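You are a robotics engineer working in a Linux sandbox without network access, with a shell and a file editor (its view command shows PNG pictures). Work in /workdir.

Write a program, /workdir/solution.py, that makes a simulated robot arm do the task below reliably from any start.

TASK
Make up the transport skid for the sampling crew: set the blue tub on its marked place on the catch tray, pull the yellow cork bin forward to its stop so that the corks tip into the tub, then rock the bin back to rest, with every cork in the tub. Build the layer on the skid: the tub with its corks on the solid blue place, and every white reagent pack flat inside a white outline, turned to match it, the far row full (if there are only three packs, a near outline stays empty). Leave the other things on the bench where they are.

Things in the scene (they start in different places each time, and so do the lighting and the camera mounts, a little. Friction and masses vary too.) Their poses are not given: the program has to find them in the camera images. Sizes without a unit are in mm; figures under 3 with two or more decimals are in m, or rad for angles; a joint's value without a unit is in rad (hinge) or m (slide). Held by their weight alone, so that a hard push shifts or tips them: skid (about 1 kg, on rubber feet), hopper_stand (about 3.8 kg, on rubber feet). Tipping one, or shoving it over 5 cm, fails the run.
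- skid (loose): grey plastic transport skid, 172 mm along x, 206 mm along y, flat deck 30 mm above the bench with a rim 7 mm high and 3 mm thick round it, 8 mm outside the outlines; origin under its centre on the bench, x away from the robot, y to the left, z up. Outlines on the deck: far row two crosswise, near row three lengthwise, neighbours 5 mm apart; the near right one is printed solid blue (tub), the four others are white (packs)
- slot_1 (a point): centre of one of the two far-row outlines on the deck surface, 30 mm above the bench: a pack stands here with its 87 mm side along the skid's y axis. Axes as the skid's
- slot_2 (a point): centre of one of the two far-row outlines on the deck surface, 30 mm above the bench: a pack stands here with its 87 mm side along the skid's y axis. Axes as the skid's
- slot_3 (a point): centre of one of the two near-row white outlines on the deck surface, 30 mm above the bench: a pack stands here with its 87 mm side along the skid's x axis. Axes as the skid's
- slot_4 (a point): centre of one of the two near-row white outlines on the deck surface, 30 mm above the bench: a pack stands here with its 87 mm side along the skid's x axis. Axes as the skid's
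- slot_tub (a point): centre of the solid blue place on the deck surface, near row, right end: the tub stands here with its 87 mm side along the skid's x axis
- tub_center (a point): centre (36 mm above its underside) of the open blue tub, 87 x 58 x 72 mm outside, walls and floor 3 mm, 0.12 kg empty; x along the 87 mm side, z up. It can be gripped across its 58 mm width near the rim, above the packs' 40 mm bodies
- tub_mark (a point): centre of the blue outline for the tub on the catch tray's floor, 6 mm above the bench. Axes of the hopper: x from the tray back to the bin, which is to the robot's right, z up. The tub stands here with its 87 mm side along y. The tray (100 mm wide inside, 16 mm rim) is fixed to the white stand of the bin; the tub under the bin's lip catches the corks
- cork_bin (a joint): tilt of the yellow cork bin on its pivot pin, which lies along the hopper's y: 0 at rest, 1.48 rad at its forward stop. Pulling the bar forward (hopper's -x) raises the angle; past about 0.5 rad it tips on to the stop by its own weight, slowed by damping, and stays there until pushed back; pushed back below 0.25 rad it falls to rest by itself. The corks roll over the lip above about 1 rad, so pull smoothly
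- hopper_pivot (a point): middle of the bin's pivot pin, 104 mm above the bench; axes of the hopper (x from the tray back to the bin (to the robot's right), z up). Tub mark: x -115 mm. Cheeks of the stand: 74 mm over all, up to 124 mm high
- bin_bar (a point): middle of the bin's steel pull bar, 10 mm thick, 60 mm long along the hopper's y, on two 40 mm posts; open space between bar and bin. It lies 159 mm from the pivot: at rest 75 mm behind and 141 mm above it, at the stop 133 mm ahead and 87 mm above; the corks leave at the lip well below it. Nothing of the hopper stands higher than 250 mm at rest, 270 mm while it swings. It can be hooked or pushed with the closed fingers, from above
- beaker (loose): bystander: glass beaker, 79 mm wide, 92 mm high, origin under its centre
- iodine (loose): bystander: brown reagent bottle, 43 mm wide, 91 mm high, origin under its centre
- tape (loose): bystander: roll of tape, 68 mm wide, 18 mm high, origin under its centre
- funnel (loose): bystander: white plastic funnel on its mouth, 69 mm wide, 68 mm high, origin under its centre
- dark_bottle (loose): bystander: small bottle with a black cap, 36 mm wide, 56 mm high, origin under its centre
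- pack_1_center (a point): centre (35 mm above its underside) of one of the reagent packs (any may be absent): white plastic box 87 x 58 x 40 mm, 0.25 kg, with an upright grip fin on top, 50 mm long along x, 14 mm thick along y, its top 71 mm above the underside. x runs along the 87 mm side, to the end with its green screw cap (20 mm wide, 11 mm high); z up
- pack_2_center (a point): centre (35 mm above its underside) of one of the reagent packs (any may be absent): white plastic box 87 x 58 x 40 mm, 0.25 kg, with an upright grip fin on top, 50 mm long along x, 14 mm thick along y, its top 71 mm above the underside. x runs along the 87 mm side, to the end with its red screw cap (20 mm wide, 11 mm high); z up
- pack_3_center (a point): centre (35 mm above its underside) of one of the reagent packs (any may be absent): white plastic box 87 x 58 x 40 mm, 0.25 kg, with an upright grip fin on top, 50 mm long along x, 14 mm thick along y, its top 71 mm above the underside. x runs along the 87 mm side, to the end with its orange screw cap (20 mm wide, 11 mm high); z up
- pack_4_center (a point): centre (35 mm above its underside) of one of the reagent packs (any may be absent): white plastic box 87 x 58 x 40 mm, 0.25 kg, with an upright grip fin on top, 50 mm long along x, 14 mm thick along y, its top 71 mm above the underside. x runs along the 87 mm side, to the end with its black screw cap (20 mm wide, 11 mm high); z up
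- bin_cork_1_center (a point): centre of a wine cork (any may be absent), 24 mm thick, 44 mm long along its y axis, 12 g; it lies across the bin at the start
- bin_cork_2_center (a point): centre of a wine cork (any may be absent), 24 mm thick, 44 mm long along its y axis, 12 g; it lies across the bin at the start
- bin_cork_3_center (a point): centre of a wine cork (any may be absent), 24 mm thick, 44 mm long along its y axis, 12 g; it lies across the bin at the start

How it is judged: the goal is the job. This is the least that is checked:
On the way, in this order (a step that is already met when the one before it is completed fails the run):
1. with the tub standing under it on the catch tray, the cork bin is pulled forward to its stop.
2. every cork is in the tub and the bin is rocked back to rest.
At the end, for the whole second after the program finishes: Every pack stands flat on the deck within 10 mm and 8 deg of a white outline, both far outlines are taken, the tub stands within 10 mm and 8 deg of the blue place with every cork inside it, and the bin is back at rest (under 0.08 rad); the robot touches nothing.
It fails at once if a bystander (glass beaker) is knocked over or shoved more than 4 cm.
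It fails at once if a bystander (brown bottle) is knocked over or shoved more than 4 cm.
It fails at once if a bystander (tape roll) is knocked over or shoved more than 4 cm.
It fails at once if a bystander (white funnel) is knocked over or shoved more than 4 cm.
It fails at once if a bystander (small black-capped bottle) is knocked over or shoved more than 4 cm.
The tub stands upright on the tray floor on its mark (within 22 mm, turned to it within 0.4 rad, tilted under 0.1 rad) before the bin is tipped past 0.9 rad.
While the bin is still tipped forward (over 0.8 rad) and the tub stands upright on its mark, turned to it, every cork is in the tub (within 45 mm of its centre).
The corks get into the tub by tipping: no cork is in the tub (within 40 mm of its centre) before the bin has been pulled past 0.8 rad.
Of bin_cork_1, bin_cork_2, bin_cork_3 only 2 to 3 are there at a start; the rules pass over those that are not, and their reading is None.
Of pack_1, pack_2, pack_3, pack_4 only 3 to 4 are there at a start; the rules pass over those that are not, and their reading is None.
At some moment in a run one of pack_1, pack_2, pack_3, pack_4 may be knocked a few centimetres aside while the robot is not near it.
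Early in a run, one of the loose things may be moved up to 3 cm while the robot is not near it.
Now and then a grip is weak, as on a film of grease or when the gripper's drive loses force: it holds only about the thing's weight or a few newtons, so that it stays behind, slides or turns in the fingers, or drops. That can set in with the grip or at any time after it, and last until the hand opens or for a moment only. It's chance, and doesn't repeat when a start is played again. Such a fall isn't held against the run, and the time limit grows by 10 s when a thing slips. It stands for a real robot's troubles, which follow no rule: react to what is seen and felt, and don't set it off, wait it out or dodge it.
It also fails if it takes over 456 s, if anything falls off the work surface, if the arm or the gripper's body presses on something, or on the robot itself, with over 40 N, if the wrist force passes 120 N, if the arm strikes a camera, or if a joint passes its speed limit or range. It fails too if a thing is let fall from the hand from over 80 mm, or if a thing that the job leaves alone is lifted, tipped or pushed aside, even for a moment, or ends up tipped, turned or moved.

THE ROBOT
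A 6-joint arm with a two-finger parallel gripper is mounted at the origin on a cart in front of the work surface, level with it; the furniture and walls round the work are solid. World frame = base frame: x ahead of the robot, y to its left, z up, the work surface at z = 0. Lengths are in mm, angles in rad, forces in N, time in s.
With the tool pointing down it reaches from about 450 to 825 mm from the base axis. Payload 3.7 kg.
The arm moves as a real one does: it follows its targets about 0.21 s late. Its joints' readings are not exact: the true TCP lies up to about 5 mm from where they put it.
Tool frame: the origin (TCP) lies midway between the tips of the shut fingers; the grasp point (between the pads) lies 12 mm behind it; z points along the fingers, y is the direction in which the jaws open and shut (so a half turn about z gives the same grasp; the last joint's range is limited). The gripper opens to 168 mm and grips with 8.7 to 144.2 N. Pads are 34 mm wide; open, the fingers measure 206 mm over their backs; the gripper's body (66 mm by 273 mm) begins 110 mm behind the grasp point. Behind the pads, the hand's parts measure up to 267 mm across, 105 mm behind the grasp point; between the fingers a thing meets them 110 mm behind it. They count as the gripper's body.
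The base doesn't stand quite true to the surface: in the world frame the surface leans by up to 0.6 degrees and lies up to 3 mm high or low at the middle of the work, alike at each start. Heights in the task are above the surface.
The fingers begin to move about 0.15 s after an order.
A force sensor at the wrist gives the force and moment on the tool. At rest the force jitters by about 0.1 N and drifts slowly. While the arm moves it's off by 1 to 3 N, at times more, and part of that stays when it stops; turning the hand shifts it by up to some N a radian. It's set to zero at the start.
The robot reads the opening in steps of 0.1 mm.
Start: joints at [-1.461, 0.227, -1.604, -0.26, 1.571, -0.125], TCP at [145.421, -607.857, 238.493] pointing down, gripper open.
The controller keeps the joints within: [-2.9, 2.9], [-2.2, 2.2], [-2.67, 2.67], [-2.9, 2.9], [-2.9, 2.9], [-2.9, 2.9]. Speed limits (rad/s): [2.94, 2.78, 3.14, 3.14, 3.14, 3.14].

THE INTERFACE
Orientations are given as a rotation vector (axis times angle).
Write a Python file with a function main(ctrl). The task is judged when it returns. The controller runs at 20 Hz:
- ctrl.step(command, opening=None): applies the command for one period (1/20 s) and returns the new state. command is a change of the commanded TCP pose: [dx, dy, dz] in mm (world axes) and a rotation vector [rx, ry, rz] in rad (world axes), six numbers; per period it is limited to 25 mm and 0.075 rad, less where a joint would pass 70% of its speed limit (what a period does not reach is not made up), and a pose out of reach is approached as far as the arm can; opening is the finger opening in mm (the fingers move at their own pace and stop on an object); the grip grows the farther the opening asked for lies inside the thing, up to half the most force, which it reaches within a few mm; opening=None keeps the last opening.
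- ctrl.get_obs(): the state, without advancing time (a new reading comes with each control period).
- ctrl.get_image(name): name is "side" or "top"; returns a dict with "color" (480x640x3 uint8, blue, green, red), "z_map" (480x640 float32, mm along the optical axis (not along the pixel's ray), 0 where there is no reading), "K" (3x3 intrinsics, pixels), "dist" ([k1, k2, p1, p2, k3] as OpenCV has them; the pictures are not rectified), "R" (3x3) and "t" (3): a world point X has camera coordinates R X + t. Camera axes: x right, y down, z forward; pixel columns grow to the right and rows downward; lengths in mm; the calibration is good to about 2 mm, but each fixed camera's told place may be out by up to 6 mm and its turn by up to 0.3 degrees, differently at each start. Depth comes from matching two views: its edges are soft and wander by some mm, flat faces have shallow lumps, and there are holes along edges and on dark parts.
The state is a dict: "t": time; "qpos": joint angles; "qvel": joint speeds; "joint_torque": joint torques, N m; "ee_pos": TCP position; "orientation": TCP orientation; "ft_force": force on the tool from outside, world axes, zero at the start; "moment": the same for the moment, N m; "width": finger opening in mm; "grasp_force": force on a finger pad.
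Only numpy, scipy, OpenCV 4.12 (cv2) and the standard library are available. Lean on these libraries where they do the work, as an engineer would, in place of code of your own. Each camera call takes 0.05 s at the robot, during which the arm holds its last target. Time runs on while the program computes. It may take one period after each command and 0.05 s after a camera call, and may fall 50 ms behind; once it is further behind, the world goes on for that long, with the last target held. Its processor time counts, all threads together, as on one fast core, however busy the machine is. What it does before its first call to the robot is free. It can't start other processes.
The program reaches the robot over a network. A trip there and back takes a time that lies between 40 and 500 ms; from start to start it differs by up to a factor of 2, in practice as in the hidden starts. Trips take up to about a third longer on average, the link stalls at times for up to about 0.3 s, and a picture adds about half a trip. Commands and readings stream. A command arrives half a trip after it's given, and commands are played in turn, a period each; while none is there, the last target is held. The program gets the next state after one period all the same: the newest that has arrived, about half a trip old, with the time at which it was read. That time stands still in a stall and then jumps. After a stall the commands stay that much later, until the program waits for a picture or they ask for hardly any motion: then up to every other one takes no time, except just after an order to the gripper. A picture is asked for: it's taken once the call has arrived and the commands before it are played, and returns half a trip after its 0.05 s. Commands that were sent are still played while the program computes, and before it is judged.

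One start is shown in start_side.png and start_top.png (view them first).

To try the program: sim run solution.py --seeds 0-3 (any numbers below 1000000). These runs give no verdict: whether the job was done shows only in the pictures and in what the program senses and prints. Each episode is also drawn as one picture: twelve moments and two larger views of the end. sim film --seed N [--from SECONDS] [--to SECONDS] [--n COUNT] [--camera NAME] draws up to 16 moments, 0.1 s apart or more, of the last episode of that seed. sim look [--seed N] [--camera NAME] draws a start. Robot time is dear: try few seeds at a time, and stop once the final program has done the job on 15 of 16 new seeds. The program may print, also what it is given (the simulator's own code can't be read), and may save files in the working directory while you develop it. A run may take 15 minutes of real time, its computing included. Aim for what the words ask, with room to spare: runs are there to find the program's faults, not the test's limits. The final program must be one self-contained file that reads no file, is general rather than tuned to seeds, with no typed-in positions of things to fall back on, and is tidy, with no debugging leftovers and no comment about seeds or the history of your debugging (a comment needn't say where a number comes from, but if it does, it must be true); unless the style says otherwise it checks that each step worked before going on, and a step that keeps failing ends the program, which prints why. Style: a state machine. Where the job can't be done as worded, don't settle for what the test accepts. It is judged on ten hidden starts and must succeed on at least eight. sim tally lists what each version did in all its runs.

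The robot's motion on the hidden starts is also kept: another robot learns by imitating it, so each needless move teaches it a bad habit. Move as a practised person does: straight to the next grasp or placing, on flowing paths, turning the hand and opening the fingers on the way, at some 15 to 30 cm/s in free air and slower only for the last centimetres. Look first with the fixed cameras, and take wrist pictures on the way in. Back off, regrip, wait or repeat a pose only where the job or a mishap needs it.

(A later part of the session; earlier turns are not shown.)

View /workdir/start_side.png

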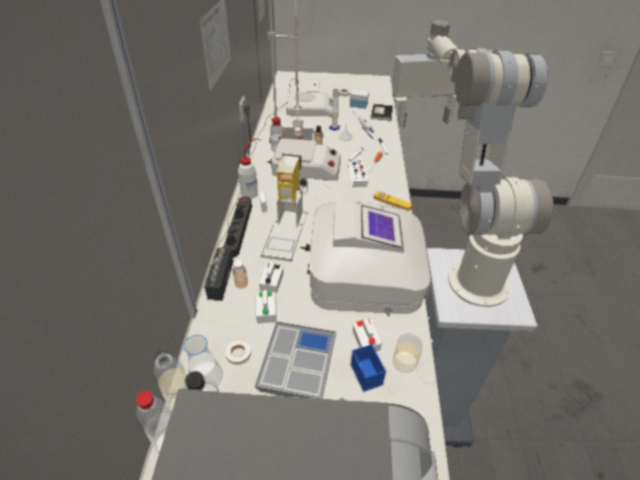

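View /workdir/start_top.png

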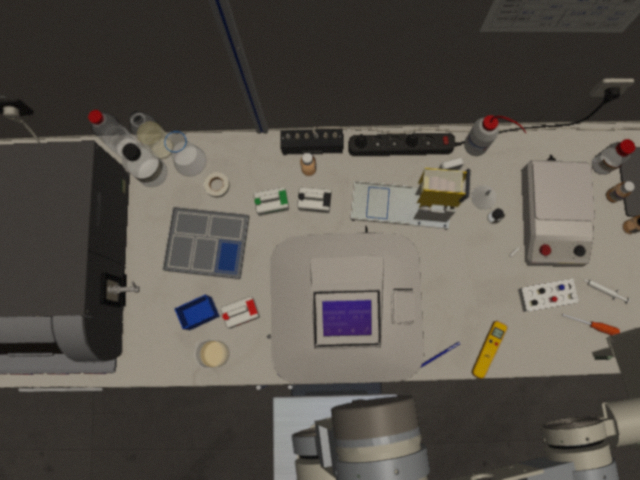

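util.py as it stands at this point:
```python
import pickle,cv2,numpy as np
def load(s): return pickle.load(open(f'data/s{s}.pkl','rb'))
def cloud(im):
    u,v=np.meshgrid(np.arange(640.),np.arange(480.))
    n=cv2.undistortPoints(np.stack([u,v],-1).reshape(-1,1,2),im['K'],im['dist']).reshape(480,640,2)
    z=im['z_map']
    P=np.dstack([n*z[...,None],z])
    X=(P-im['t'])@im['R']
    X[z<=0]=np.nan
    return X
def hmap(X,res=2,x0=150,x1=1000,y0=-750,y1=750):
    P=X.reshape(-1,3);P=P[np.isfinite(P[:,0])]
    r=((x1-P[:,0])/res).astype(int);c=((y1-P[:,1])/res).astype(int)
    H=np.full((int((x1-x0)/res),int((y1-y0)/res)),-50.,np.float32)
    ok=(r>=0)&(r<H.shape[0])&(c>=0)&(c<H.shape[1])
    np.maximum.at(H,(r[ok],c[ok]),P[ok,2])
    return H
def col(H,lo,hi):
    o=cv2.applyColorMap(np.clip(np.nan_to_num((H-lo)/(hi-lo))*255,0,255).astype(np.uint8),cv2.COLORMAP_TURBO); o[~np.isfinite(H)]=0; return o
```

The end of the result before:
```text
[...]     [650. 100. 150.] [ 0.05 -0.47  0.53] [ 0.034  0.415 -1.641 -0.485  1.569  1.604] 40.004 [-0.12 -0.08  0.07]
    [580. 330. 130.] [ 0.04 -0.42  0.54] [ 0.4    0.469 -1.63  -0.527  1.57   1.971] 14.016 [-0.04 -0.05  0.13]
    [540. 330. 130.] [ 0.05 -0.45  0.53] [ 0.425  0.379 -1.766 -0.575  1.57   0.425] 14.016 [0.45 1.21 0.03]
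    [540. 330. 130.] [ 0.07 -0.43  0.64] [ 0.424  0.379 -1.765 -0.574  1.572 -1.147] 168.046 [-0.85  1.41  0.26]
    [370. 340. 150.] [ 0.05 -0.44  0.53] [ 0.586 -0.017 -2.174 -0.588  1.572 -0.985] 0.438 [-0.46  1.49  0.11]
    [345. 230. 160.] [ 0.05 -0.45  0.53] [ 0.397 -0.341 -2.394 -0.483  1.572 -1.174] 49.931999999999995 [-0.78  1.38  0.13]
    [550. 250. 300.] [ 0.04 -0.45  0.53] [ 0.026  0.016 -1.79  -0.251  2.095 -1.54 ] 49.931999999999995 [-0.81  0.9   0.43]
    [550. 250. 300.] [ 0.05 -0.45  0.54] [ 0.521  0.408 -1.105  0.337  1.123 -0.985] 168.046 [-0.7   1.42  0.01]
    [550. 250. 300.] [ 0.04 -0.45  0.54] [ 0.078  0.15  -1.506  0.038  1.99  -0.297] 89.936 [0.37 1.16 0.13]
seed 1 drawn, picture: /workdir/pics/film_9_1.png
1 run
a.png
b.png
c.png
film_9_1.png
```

```bash
cd /workdir; cat > v3.py <<'E'
from util import *
log,sh=pickle.load(open('data/ex1.pkl','rb'))
for n,f in (('top','a'),('side','b')):
    ims=[s[n]['color'] for s in sh[1:]]
    cv2.imwrite(f'pics/{f}.png',np.vstack([np.hstack(ims[i:i+3]) for i in (0,3,6,9)]))
E
python3 v3.py
```

View /workdir/pics/film_9_1.png

View /workdir/pics/a.png

View /workdir/pics/b.png

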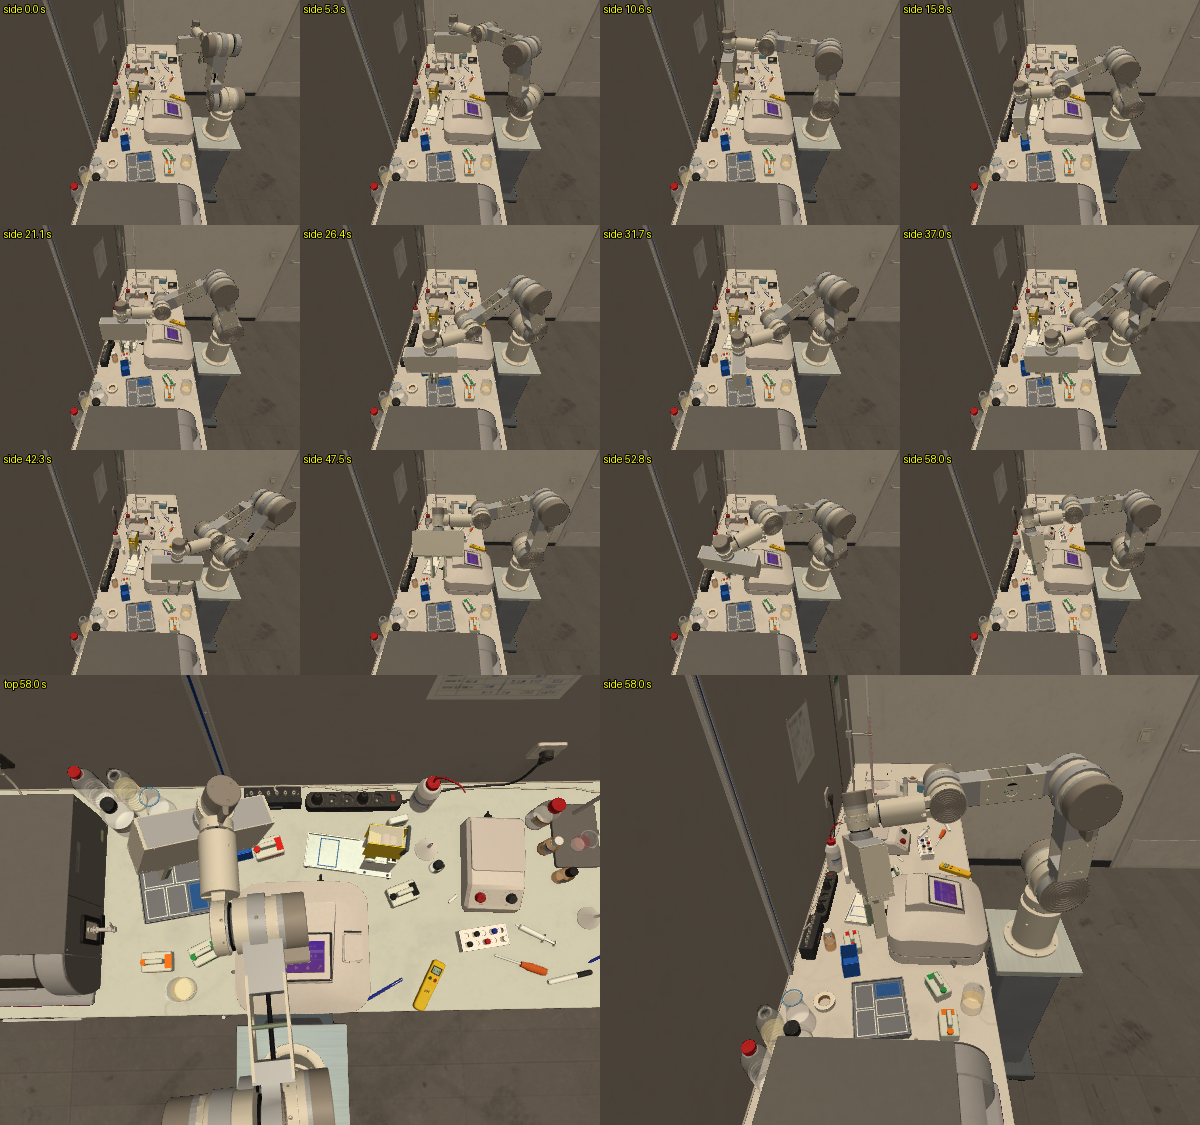

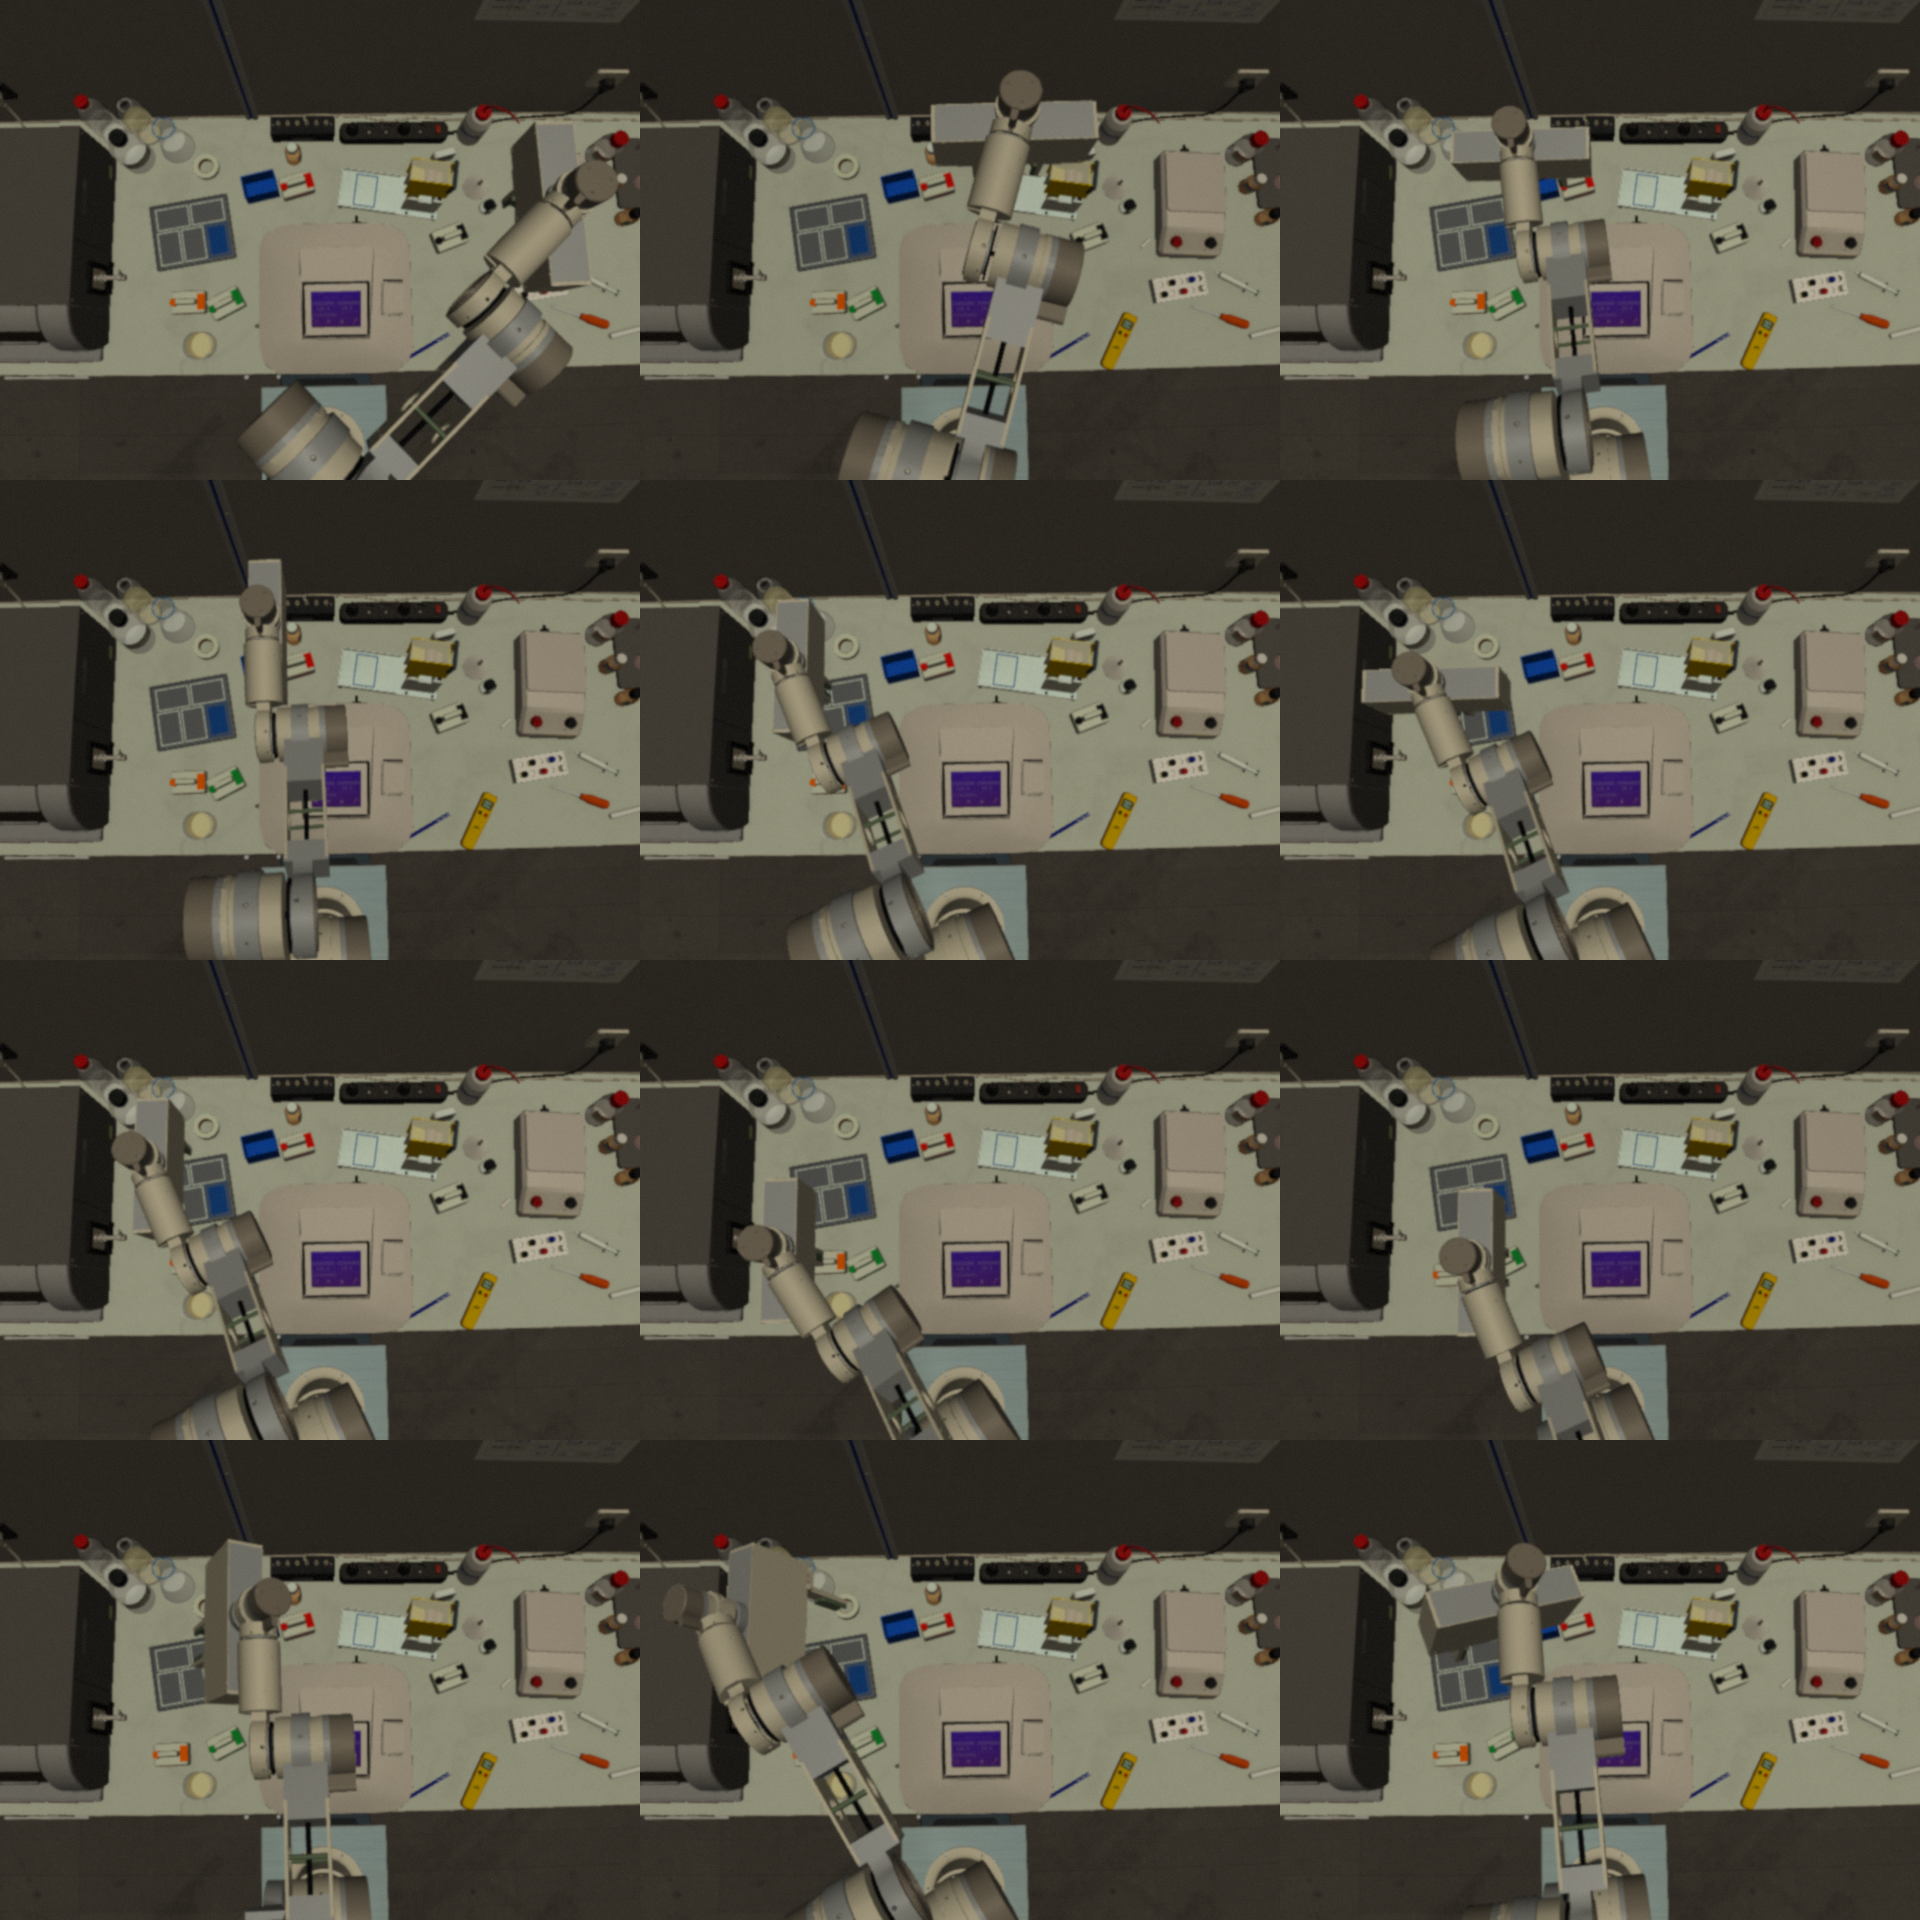

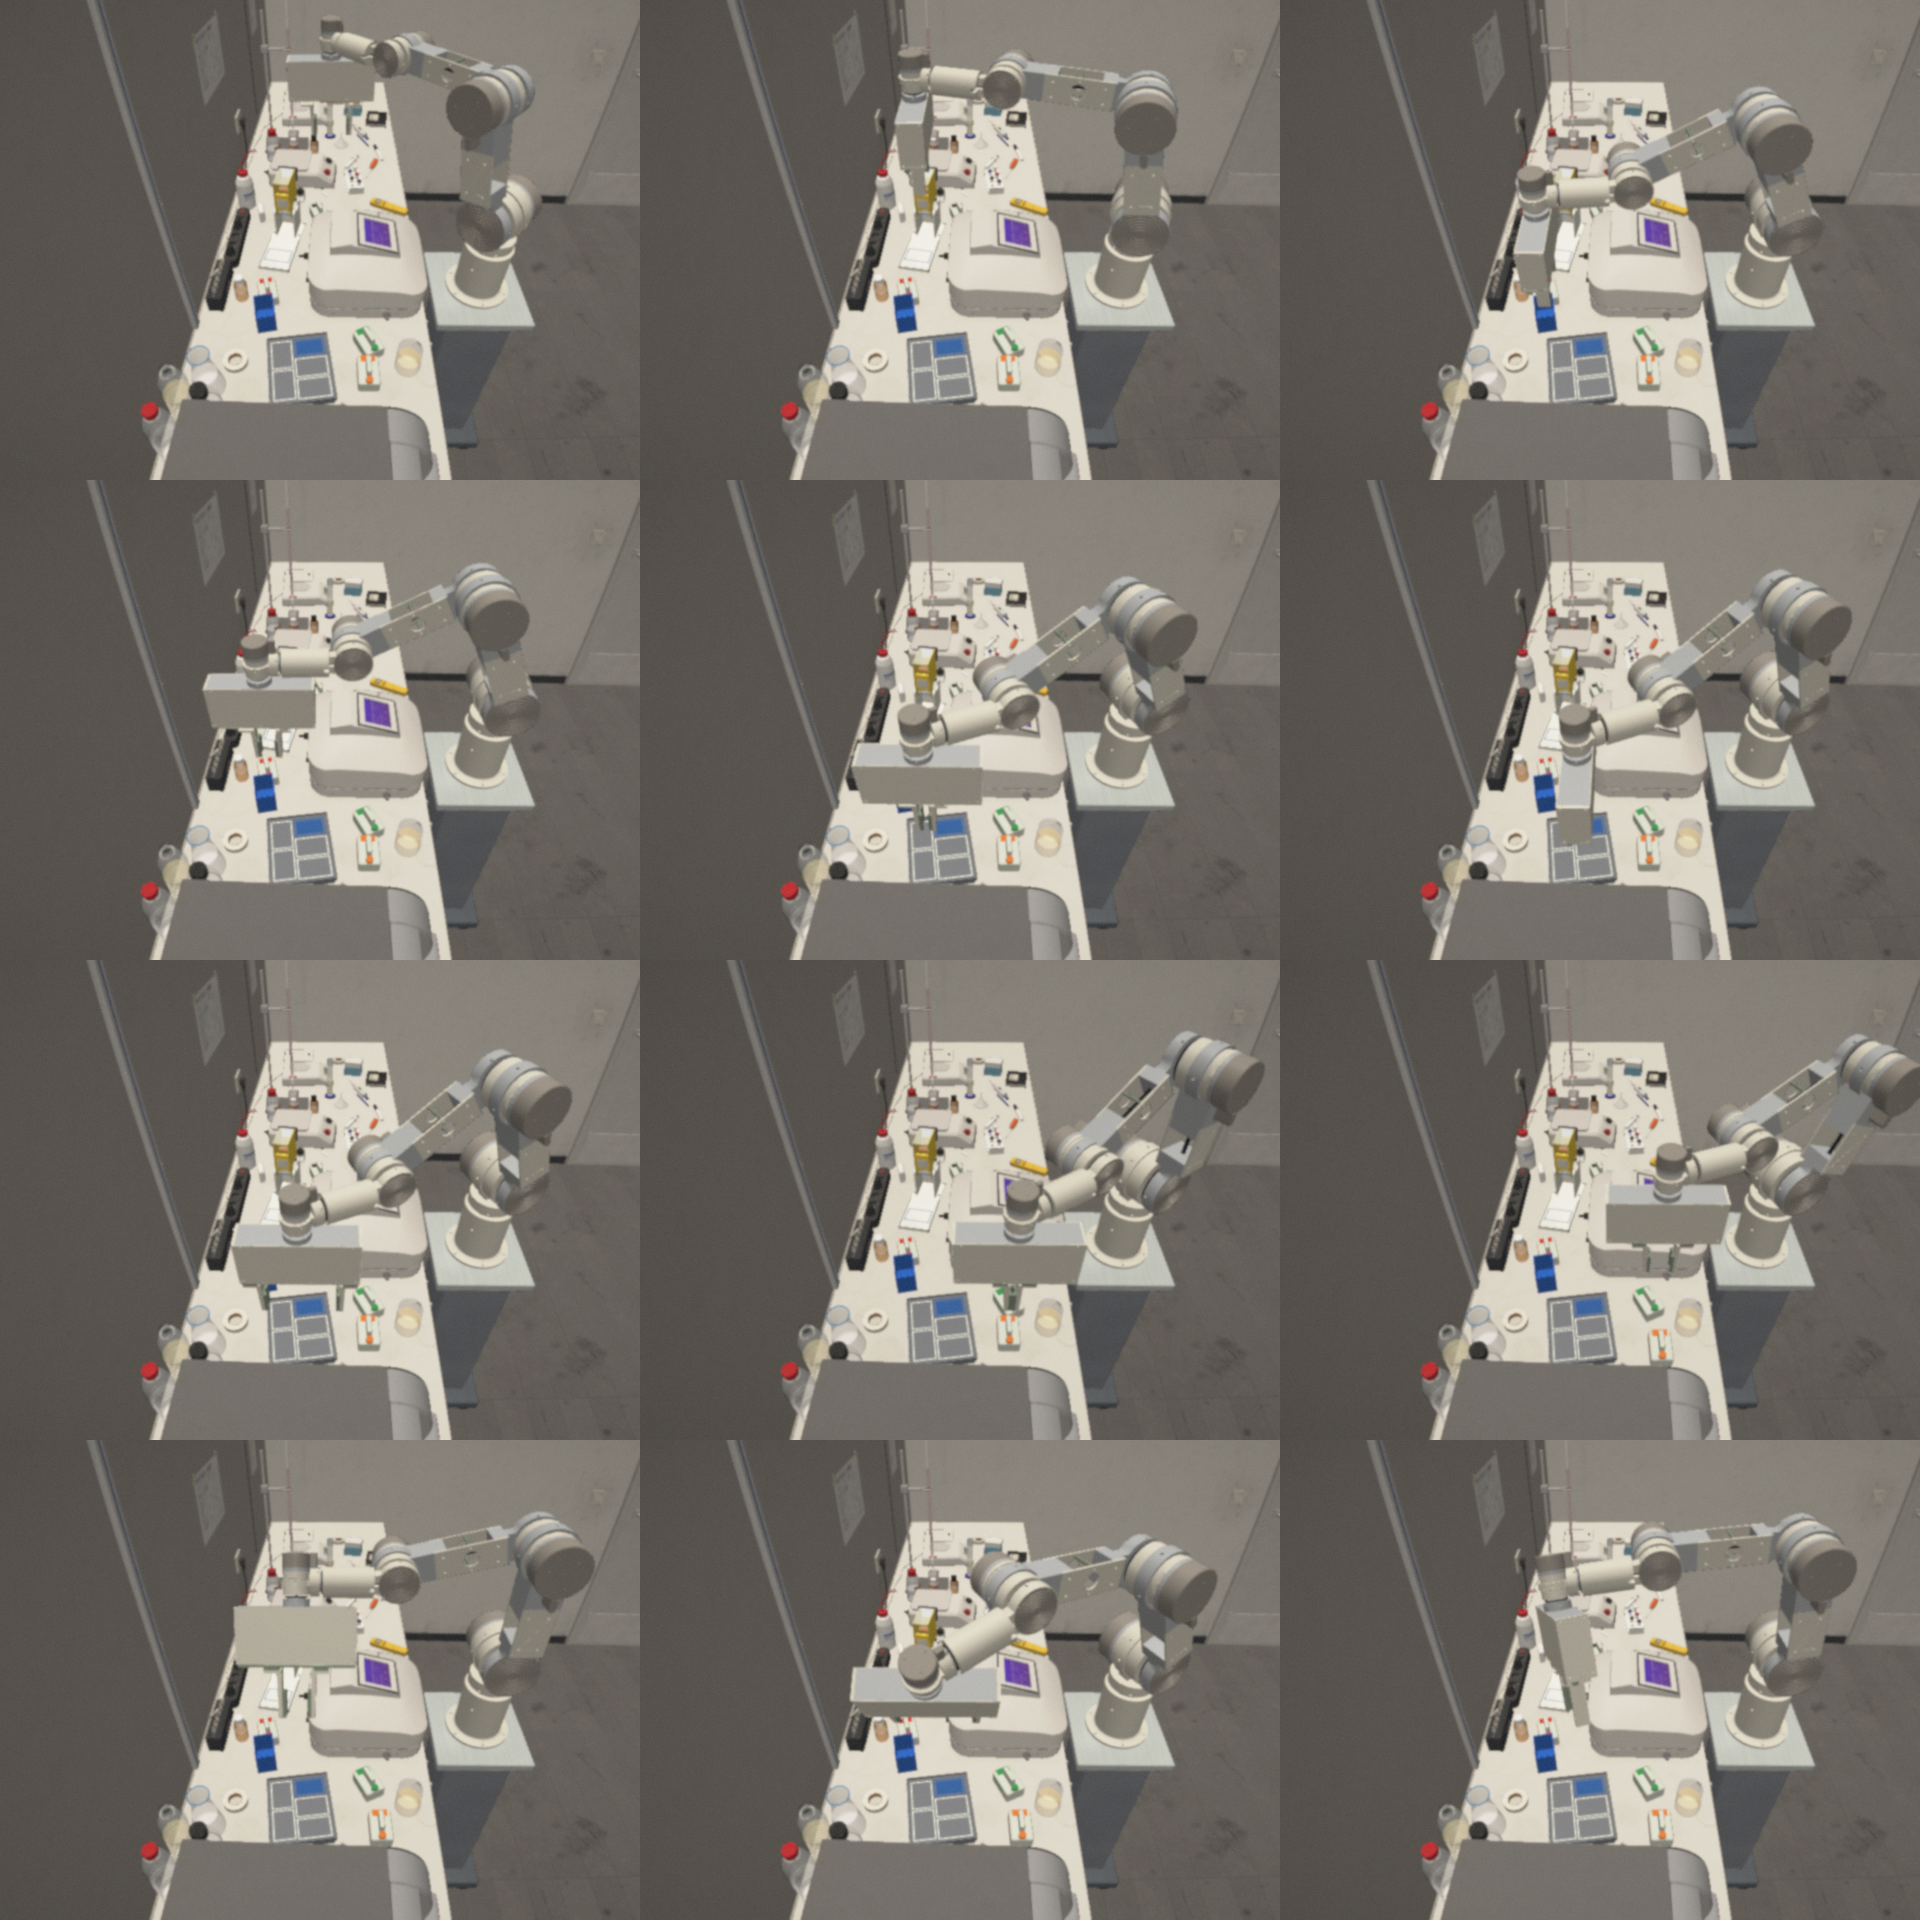

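```bash
cd /workdir; cat > kin.py <<'E'
from util import *
from scipy.optimize import least_squares
from scipy.spatial.transform import Rotation as Ro
log,sh=pickle.load(open('data/ex1.pkl','rb'))
Q=np.array([l[3]['qpos'] for l in log]);P=np.array([l[3]['ee_pos'] for l in log]);O=Ro.from_rotvec([l[3]['orientation'] for l in log])
def fk(a,Q):
    d1,a2,a3,d5,d4,d6,a1=a
    t2=Q[:,1];t3=t2-Q[:,2];t4=t3+Q[:,3]
    r=a1+a2*np.sin(t2)+a3*np.sin(t3)+d5*np.sin(t4);z=d1+a2*np.cos(t2)+a3*np.cos(t3)+d5*np.cos(t4)
    W=Ro.from_euler('z',Q[:,:1]).apply(np.c_[r,np.full(len(r),d4),z])
    return W+O.apply([0,0,d6])
r=least_squares(lambda a:(fk(a,Q)-P).ravel(),[250,400,350,200,80,350,0]);print(r.x,np.abs(r.fun).max())
t4=Q[:,1]-Q[:,2]+Q[:,3]
for s5 in (1,-1):
  for s6 in (1,-1):
    R=Ro.from_euler('ZYZ',np.c_[Q[:,0],t4,s5*(Q[:,4]-np.pi/2)])*Ro.from_euler('y',np.pi/2)*Ro.from_euler('z',s6*Q[:,5:6]+np.pi)
    print(s5,s6,(R.inv()*O).magnitude().max())
T=np.array([l[3]['t'] for l in log]);C=np.array([l[0] for l in log]);W=np.array([l[3]['width'] for l in log])
for i in range(0,90,3): print(i,T[i],C[i].round(1),P[i].round(1),W[i],log[i][3]['ft_force'].round(2))
w=np.array([l[2] or -1 for l in log]);i=np.argmax(w==0)
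print(W[i:i+50].round(0))
def proj(im,X): return cv2.projectPoints(np.asarray(X,float).reshape(-1,3),cv2.Rodrigues(im['R'])[0],im['t'],im['K'],im['dist'])[0].reshape(-1,2)
ims=[]
for k,n in ((10,'side'),(4,'side'),(7,'side'),(12,'side'),(11,'top'),(2,'top'),(1,'top'),(9,'top')):
    im=sh[k][n];o=sh[k]['obs'];R=Ro.from_rotvec(o['orientation'])
    c=proj(im,o['ee_pos']+R.apply([0,0,-160]))[0]
    ims.append(cv2.resize(cv2.getRectSubPix(im['color'],(190,190),tuple(c.round()+.5)),(570,570),interpolation=cv2.INTER_CUBIC))
cv2.imwrite('pics/a.png',np.vstack([np.hstack(ims[:4]),np.hstack(ims[4:])]))
pts=[]
for s in sh[1:]:
    for n in('top','side'):
        X=cloud(s[n]).reshape(-1,3);X=X[np.isfinite(X[:,0])];o=s['obs']
        L=Ro.from_rotvec(o['orientation']).inv().apply(X-o['ee_pos'])
        pts.append(L[(abs(L[:,0])<70)&(abs(L[:,1])<170)&(L[:,2]<20)&(L[:,2]>-480)])
L=np.vstack(pts)
a=np.histogram2d(L[:,2],L[:,1],[np.arange(-480,20,1),np.arange(-170,171,1)])[0];b=np.histogram2d(L[:,2],L[:,0],[np.arange(-480,20,1),np.arange(-70,71,1)])[0]
o=cv2.resize(col(np.sqrt(np.hstack([a,b])),0,5),None,fx=2,fy=2,interpolation=0)
for z in range(0,-480,-50): cv2.putText(o,str(z),(0,(z+480)*2),0,.4,(255,255,255));o[(z+480)*2,::4]=255
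cv2.imwrite('pics/b.png',o)
E
python3 kin.py; sim look --seed 1 --camera foo; sim look --seed 1 --camera top
```

View /workdir/pics/a.png

View /workdir/pics/b.png

```text
[3.09580000e+02 3.34600000e+02 3.25740000e+02 2.30160000e+02
 7.80000000e+01 3.13390000e+02 2.17281541e-13] 5.684341886080801e-13
1 1 1.58167845089637e-15
1 -1 3.14046780045792
-1 1 1.0492613588071744
-1 -1 3.1404678014272185
0 0.0 [ 145.4 -607.4  238. ] [ 145.4 -607.4  238. ] 168.046 [0. 0. 0.]
3 1.25 [ 147.7 -606.   238.6] [ 145.4 -607.4  238. ] 168.046 [ 0.03 -0.07  0.09]
6 1.4 [ 154.4 -601.8  240.5] [ 145.4 -607.4  238. ] 168.046 [-0.03 -0.04  0.11]
9 1.55 [ 165.5 -594.9  243.5] [ 145.4 -607.4  238. ] 168.046 [ 0.1  -0.02  0.06]
12 1.6917 [ 180.7 -585.5  247.7] [ 145.4 -607.4  238.2] 164.688 [-0.38 -0.21 -0.3 ]
15 1.8583 [ 199.4 -573.9  252.8] [ 148.6 -606.   239.7] 140.89 [-0.57  0.    0.9 ]
18 1.9833 [ 221.2 -560.4  258.8] [ 154.4 -602.3  241.1] 121.472 [-0.71 -0.15  0.  ]
21 2.15 [ 245.5 -545.4  265.5] [ 166.7 -594.8  244.4] 101.47 [-0.27  0.74 -0.42]
24 2.2917 [ 271.6 -529.2  272.7] [ 181.  -586.   248.4] 100.01 [0.49 0.18 0.57]
27 2.4 [ 298.9 -512.3  280.2] [ 193.7 -578.3  252. ] 100.01 [-0.01 -0.75  0.93]
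30 2.6083 [ 326.5 -495.1  287.8] [ 222.3 -560.6  259.8] 100.01 [-0.5   0.13  1.05]
33 2.75 [ 353.8 -478.2  295.3] [ 244.9 -546.1  265.5] 100.01 [-0.37 -0.42  1.15]
36 2.9 [ 379.9 -462.   302.5] [ 270.7 -529.8  272.1] 100.01 [-0.69  0.27  0.07]
39 3.05 [ 404.2 -447.   309.2] [ 297.7 -513.1  279.7] 100.01 [-0.37 -1.33 -0.9 ]
42 3.1833 [ 426.  -433.5  315.1] [ 322.1 -498.   286.5] 100.01 [-0.11 -0.23 -0.25]
45 3.35 [ 444.7 -421.9  320.3] [ 352.3 -479.2  295.5] 100.01 [-1.1  -0.8  -0.35]
48 3.5 [ 459.8 -412.5  324.5] [ 378.  -463.2  302.9] 100.01 [-0.52  0.25 -0.21]
51 3.65 [ 470.9 -405.6  327.5] [ 401.5 -448.5  309.2] 100.01 [ 0.21  0.15 -1.33]
54 3.7833 [ 477.7 -401.4  329.4] [ 421.  -436.3  314.6] 100.01 [0.8  0.89 0.33]
57 3.95 [ 480. -400.  330.] [ 442.3 -422.9  320.3] 100.01 [-0.99 -0.15 -1.77]
60 4.0917 [ 480. -400.  330.] [ 456.9 -414.   324.4] 100.01 [ 0.41  0.29 -0.12]
63 4.2333 [ 480. -400.  330.] [ 467.8 -407.7  327.1] 100.01 [ 0.56 -0.11 -0.31]
66 4.3917 [ 480. -400.  330.] [ 475.7 -403.1  329.1] 100.01 [0.19 0.18 0.74]
69 4.55 [ 480. -400.  330.] [ 478.8 -401.2  330.1] 100.01 [0.44 0.11 0.15]
72 4.7 [ 480. -400.  330.] [ 479.4 -400.9  330.5] 100.01 [-0.16 -0.24 -0.06]
75 4.8417 [ 480. -400.  330.] [ 479.7 -400.7  330.6] 100.01 [-0.1  -0.01  0.01]
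78 4.975 [ 480. -400.  330.] [ 479.8 -400.6  330.6] 100.01 [-0.2  -0.16  0.13]
81 5.1417 [ 480. -400.  330.] [ 480.  -400.5  330.5] 100.01 [-0.09 -0.15  0.14]
84 6.575 [ 480.5 -398.9  330. ] [ 480.  -400.5  330.5] 100.01 [-0.3  -0.02  0.25]
87 6.7083 [ 483.2 -393.2  330. ] [ 480.  -400.5  330.5] 100.01 [-0.26  0.03  0.18]
[168. 168. 168. 168. 168. 168. 168. 168. 168. 168. 168. 168. 165. 162.
 155. 141. 134. 129. 121. 114. 104. 101. 100. 100. 100. 100. 100. 100.
 100. 100. 100. 100. 100. 100. 100. 100. 100. 100. 100. 100. 100. 100.
 100. 100. 100. 100. 100. 100. 100. 100.]
picture: /workdir/pics/look_2.png
refused: cameras: side, top
```

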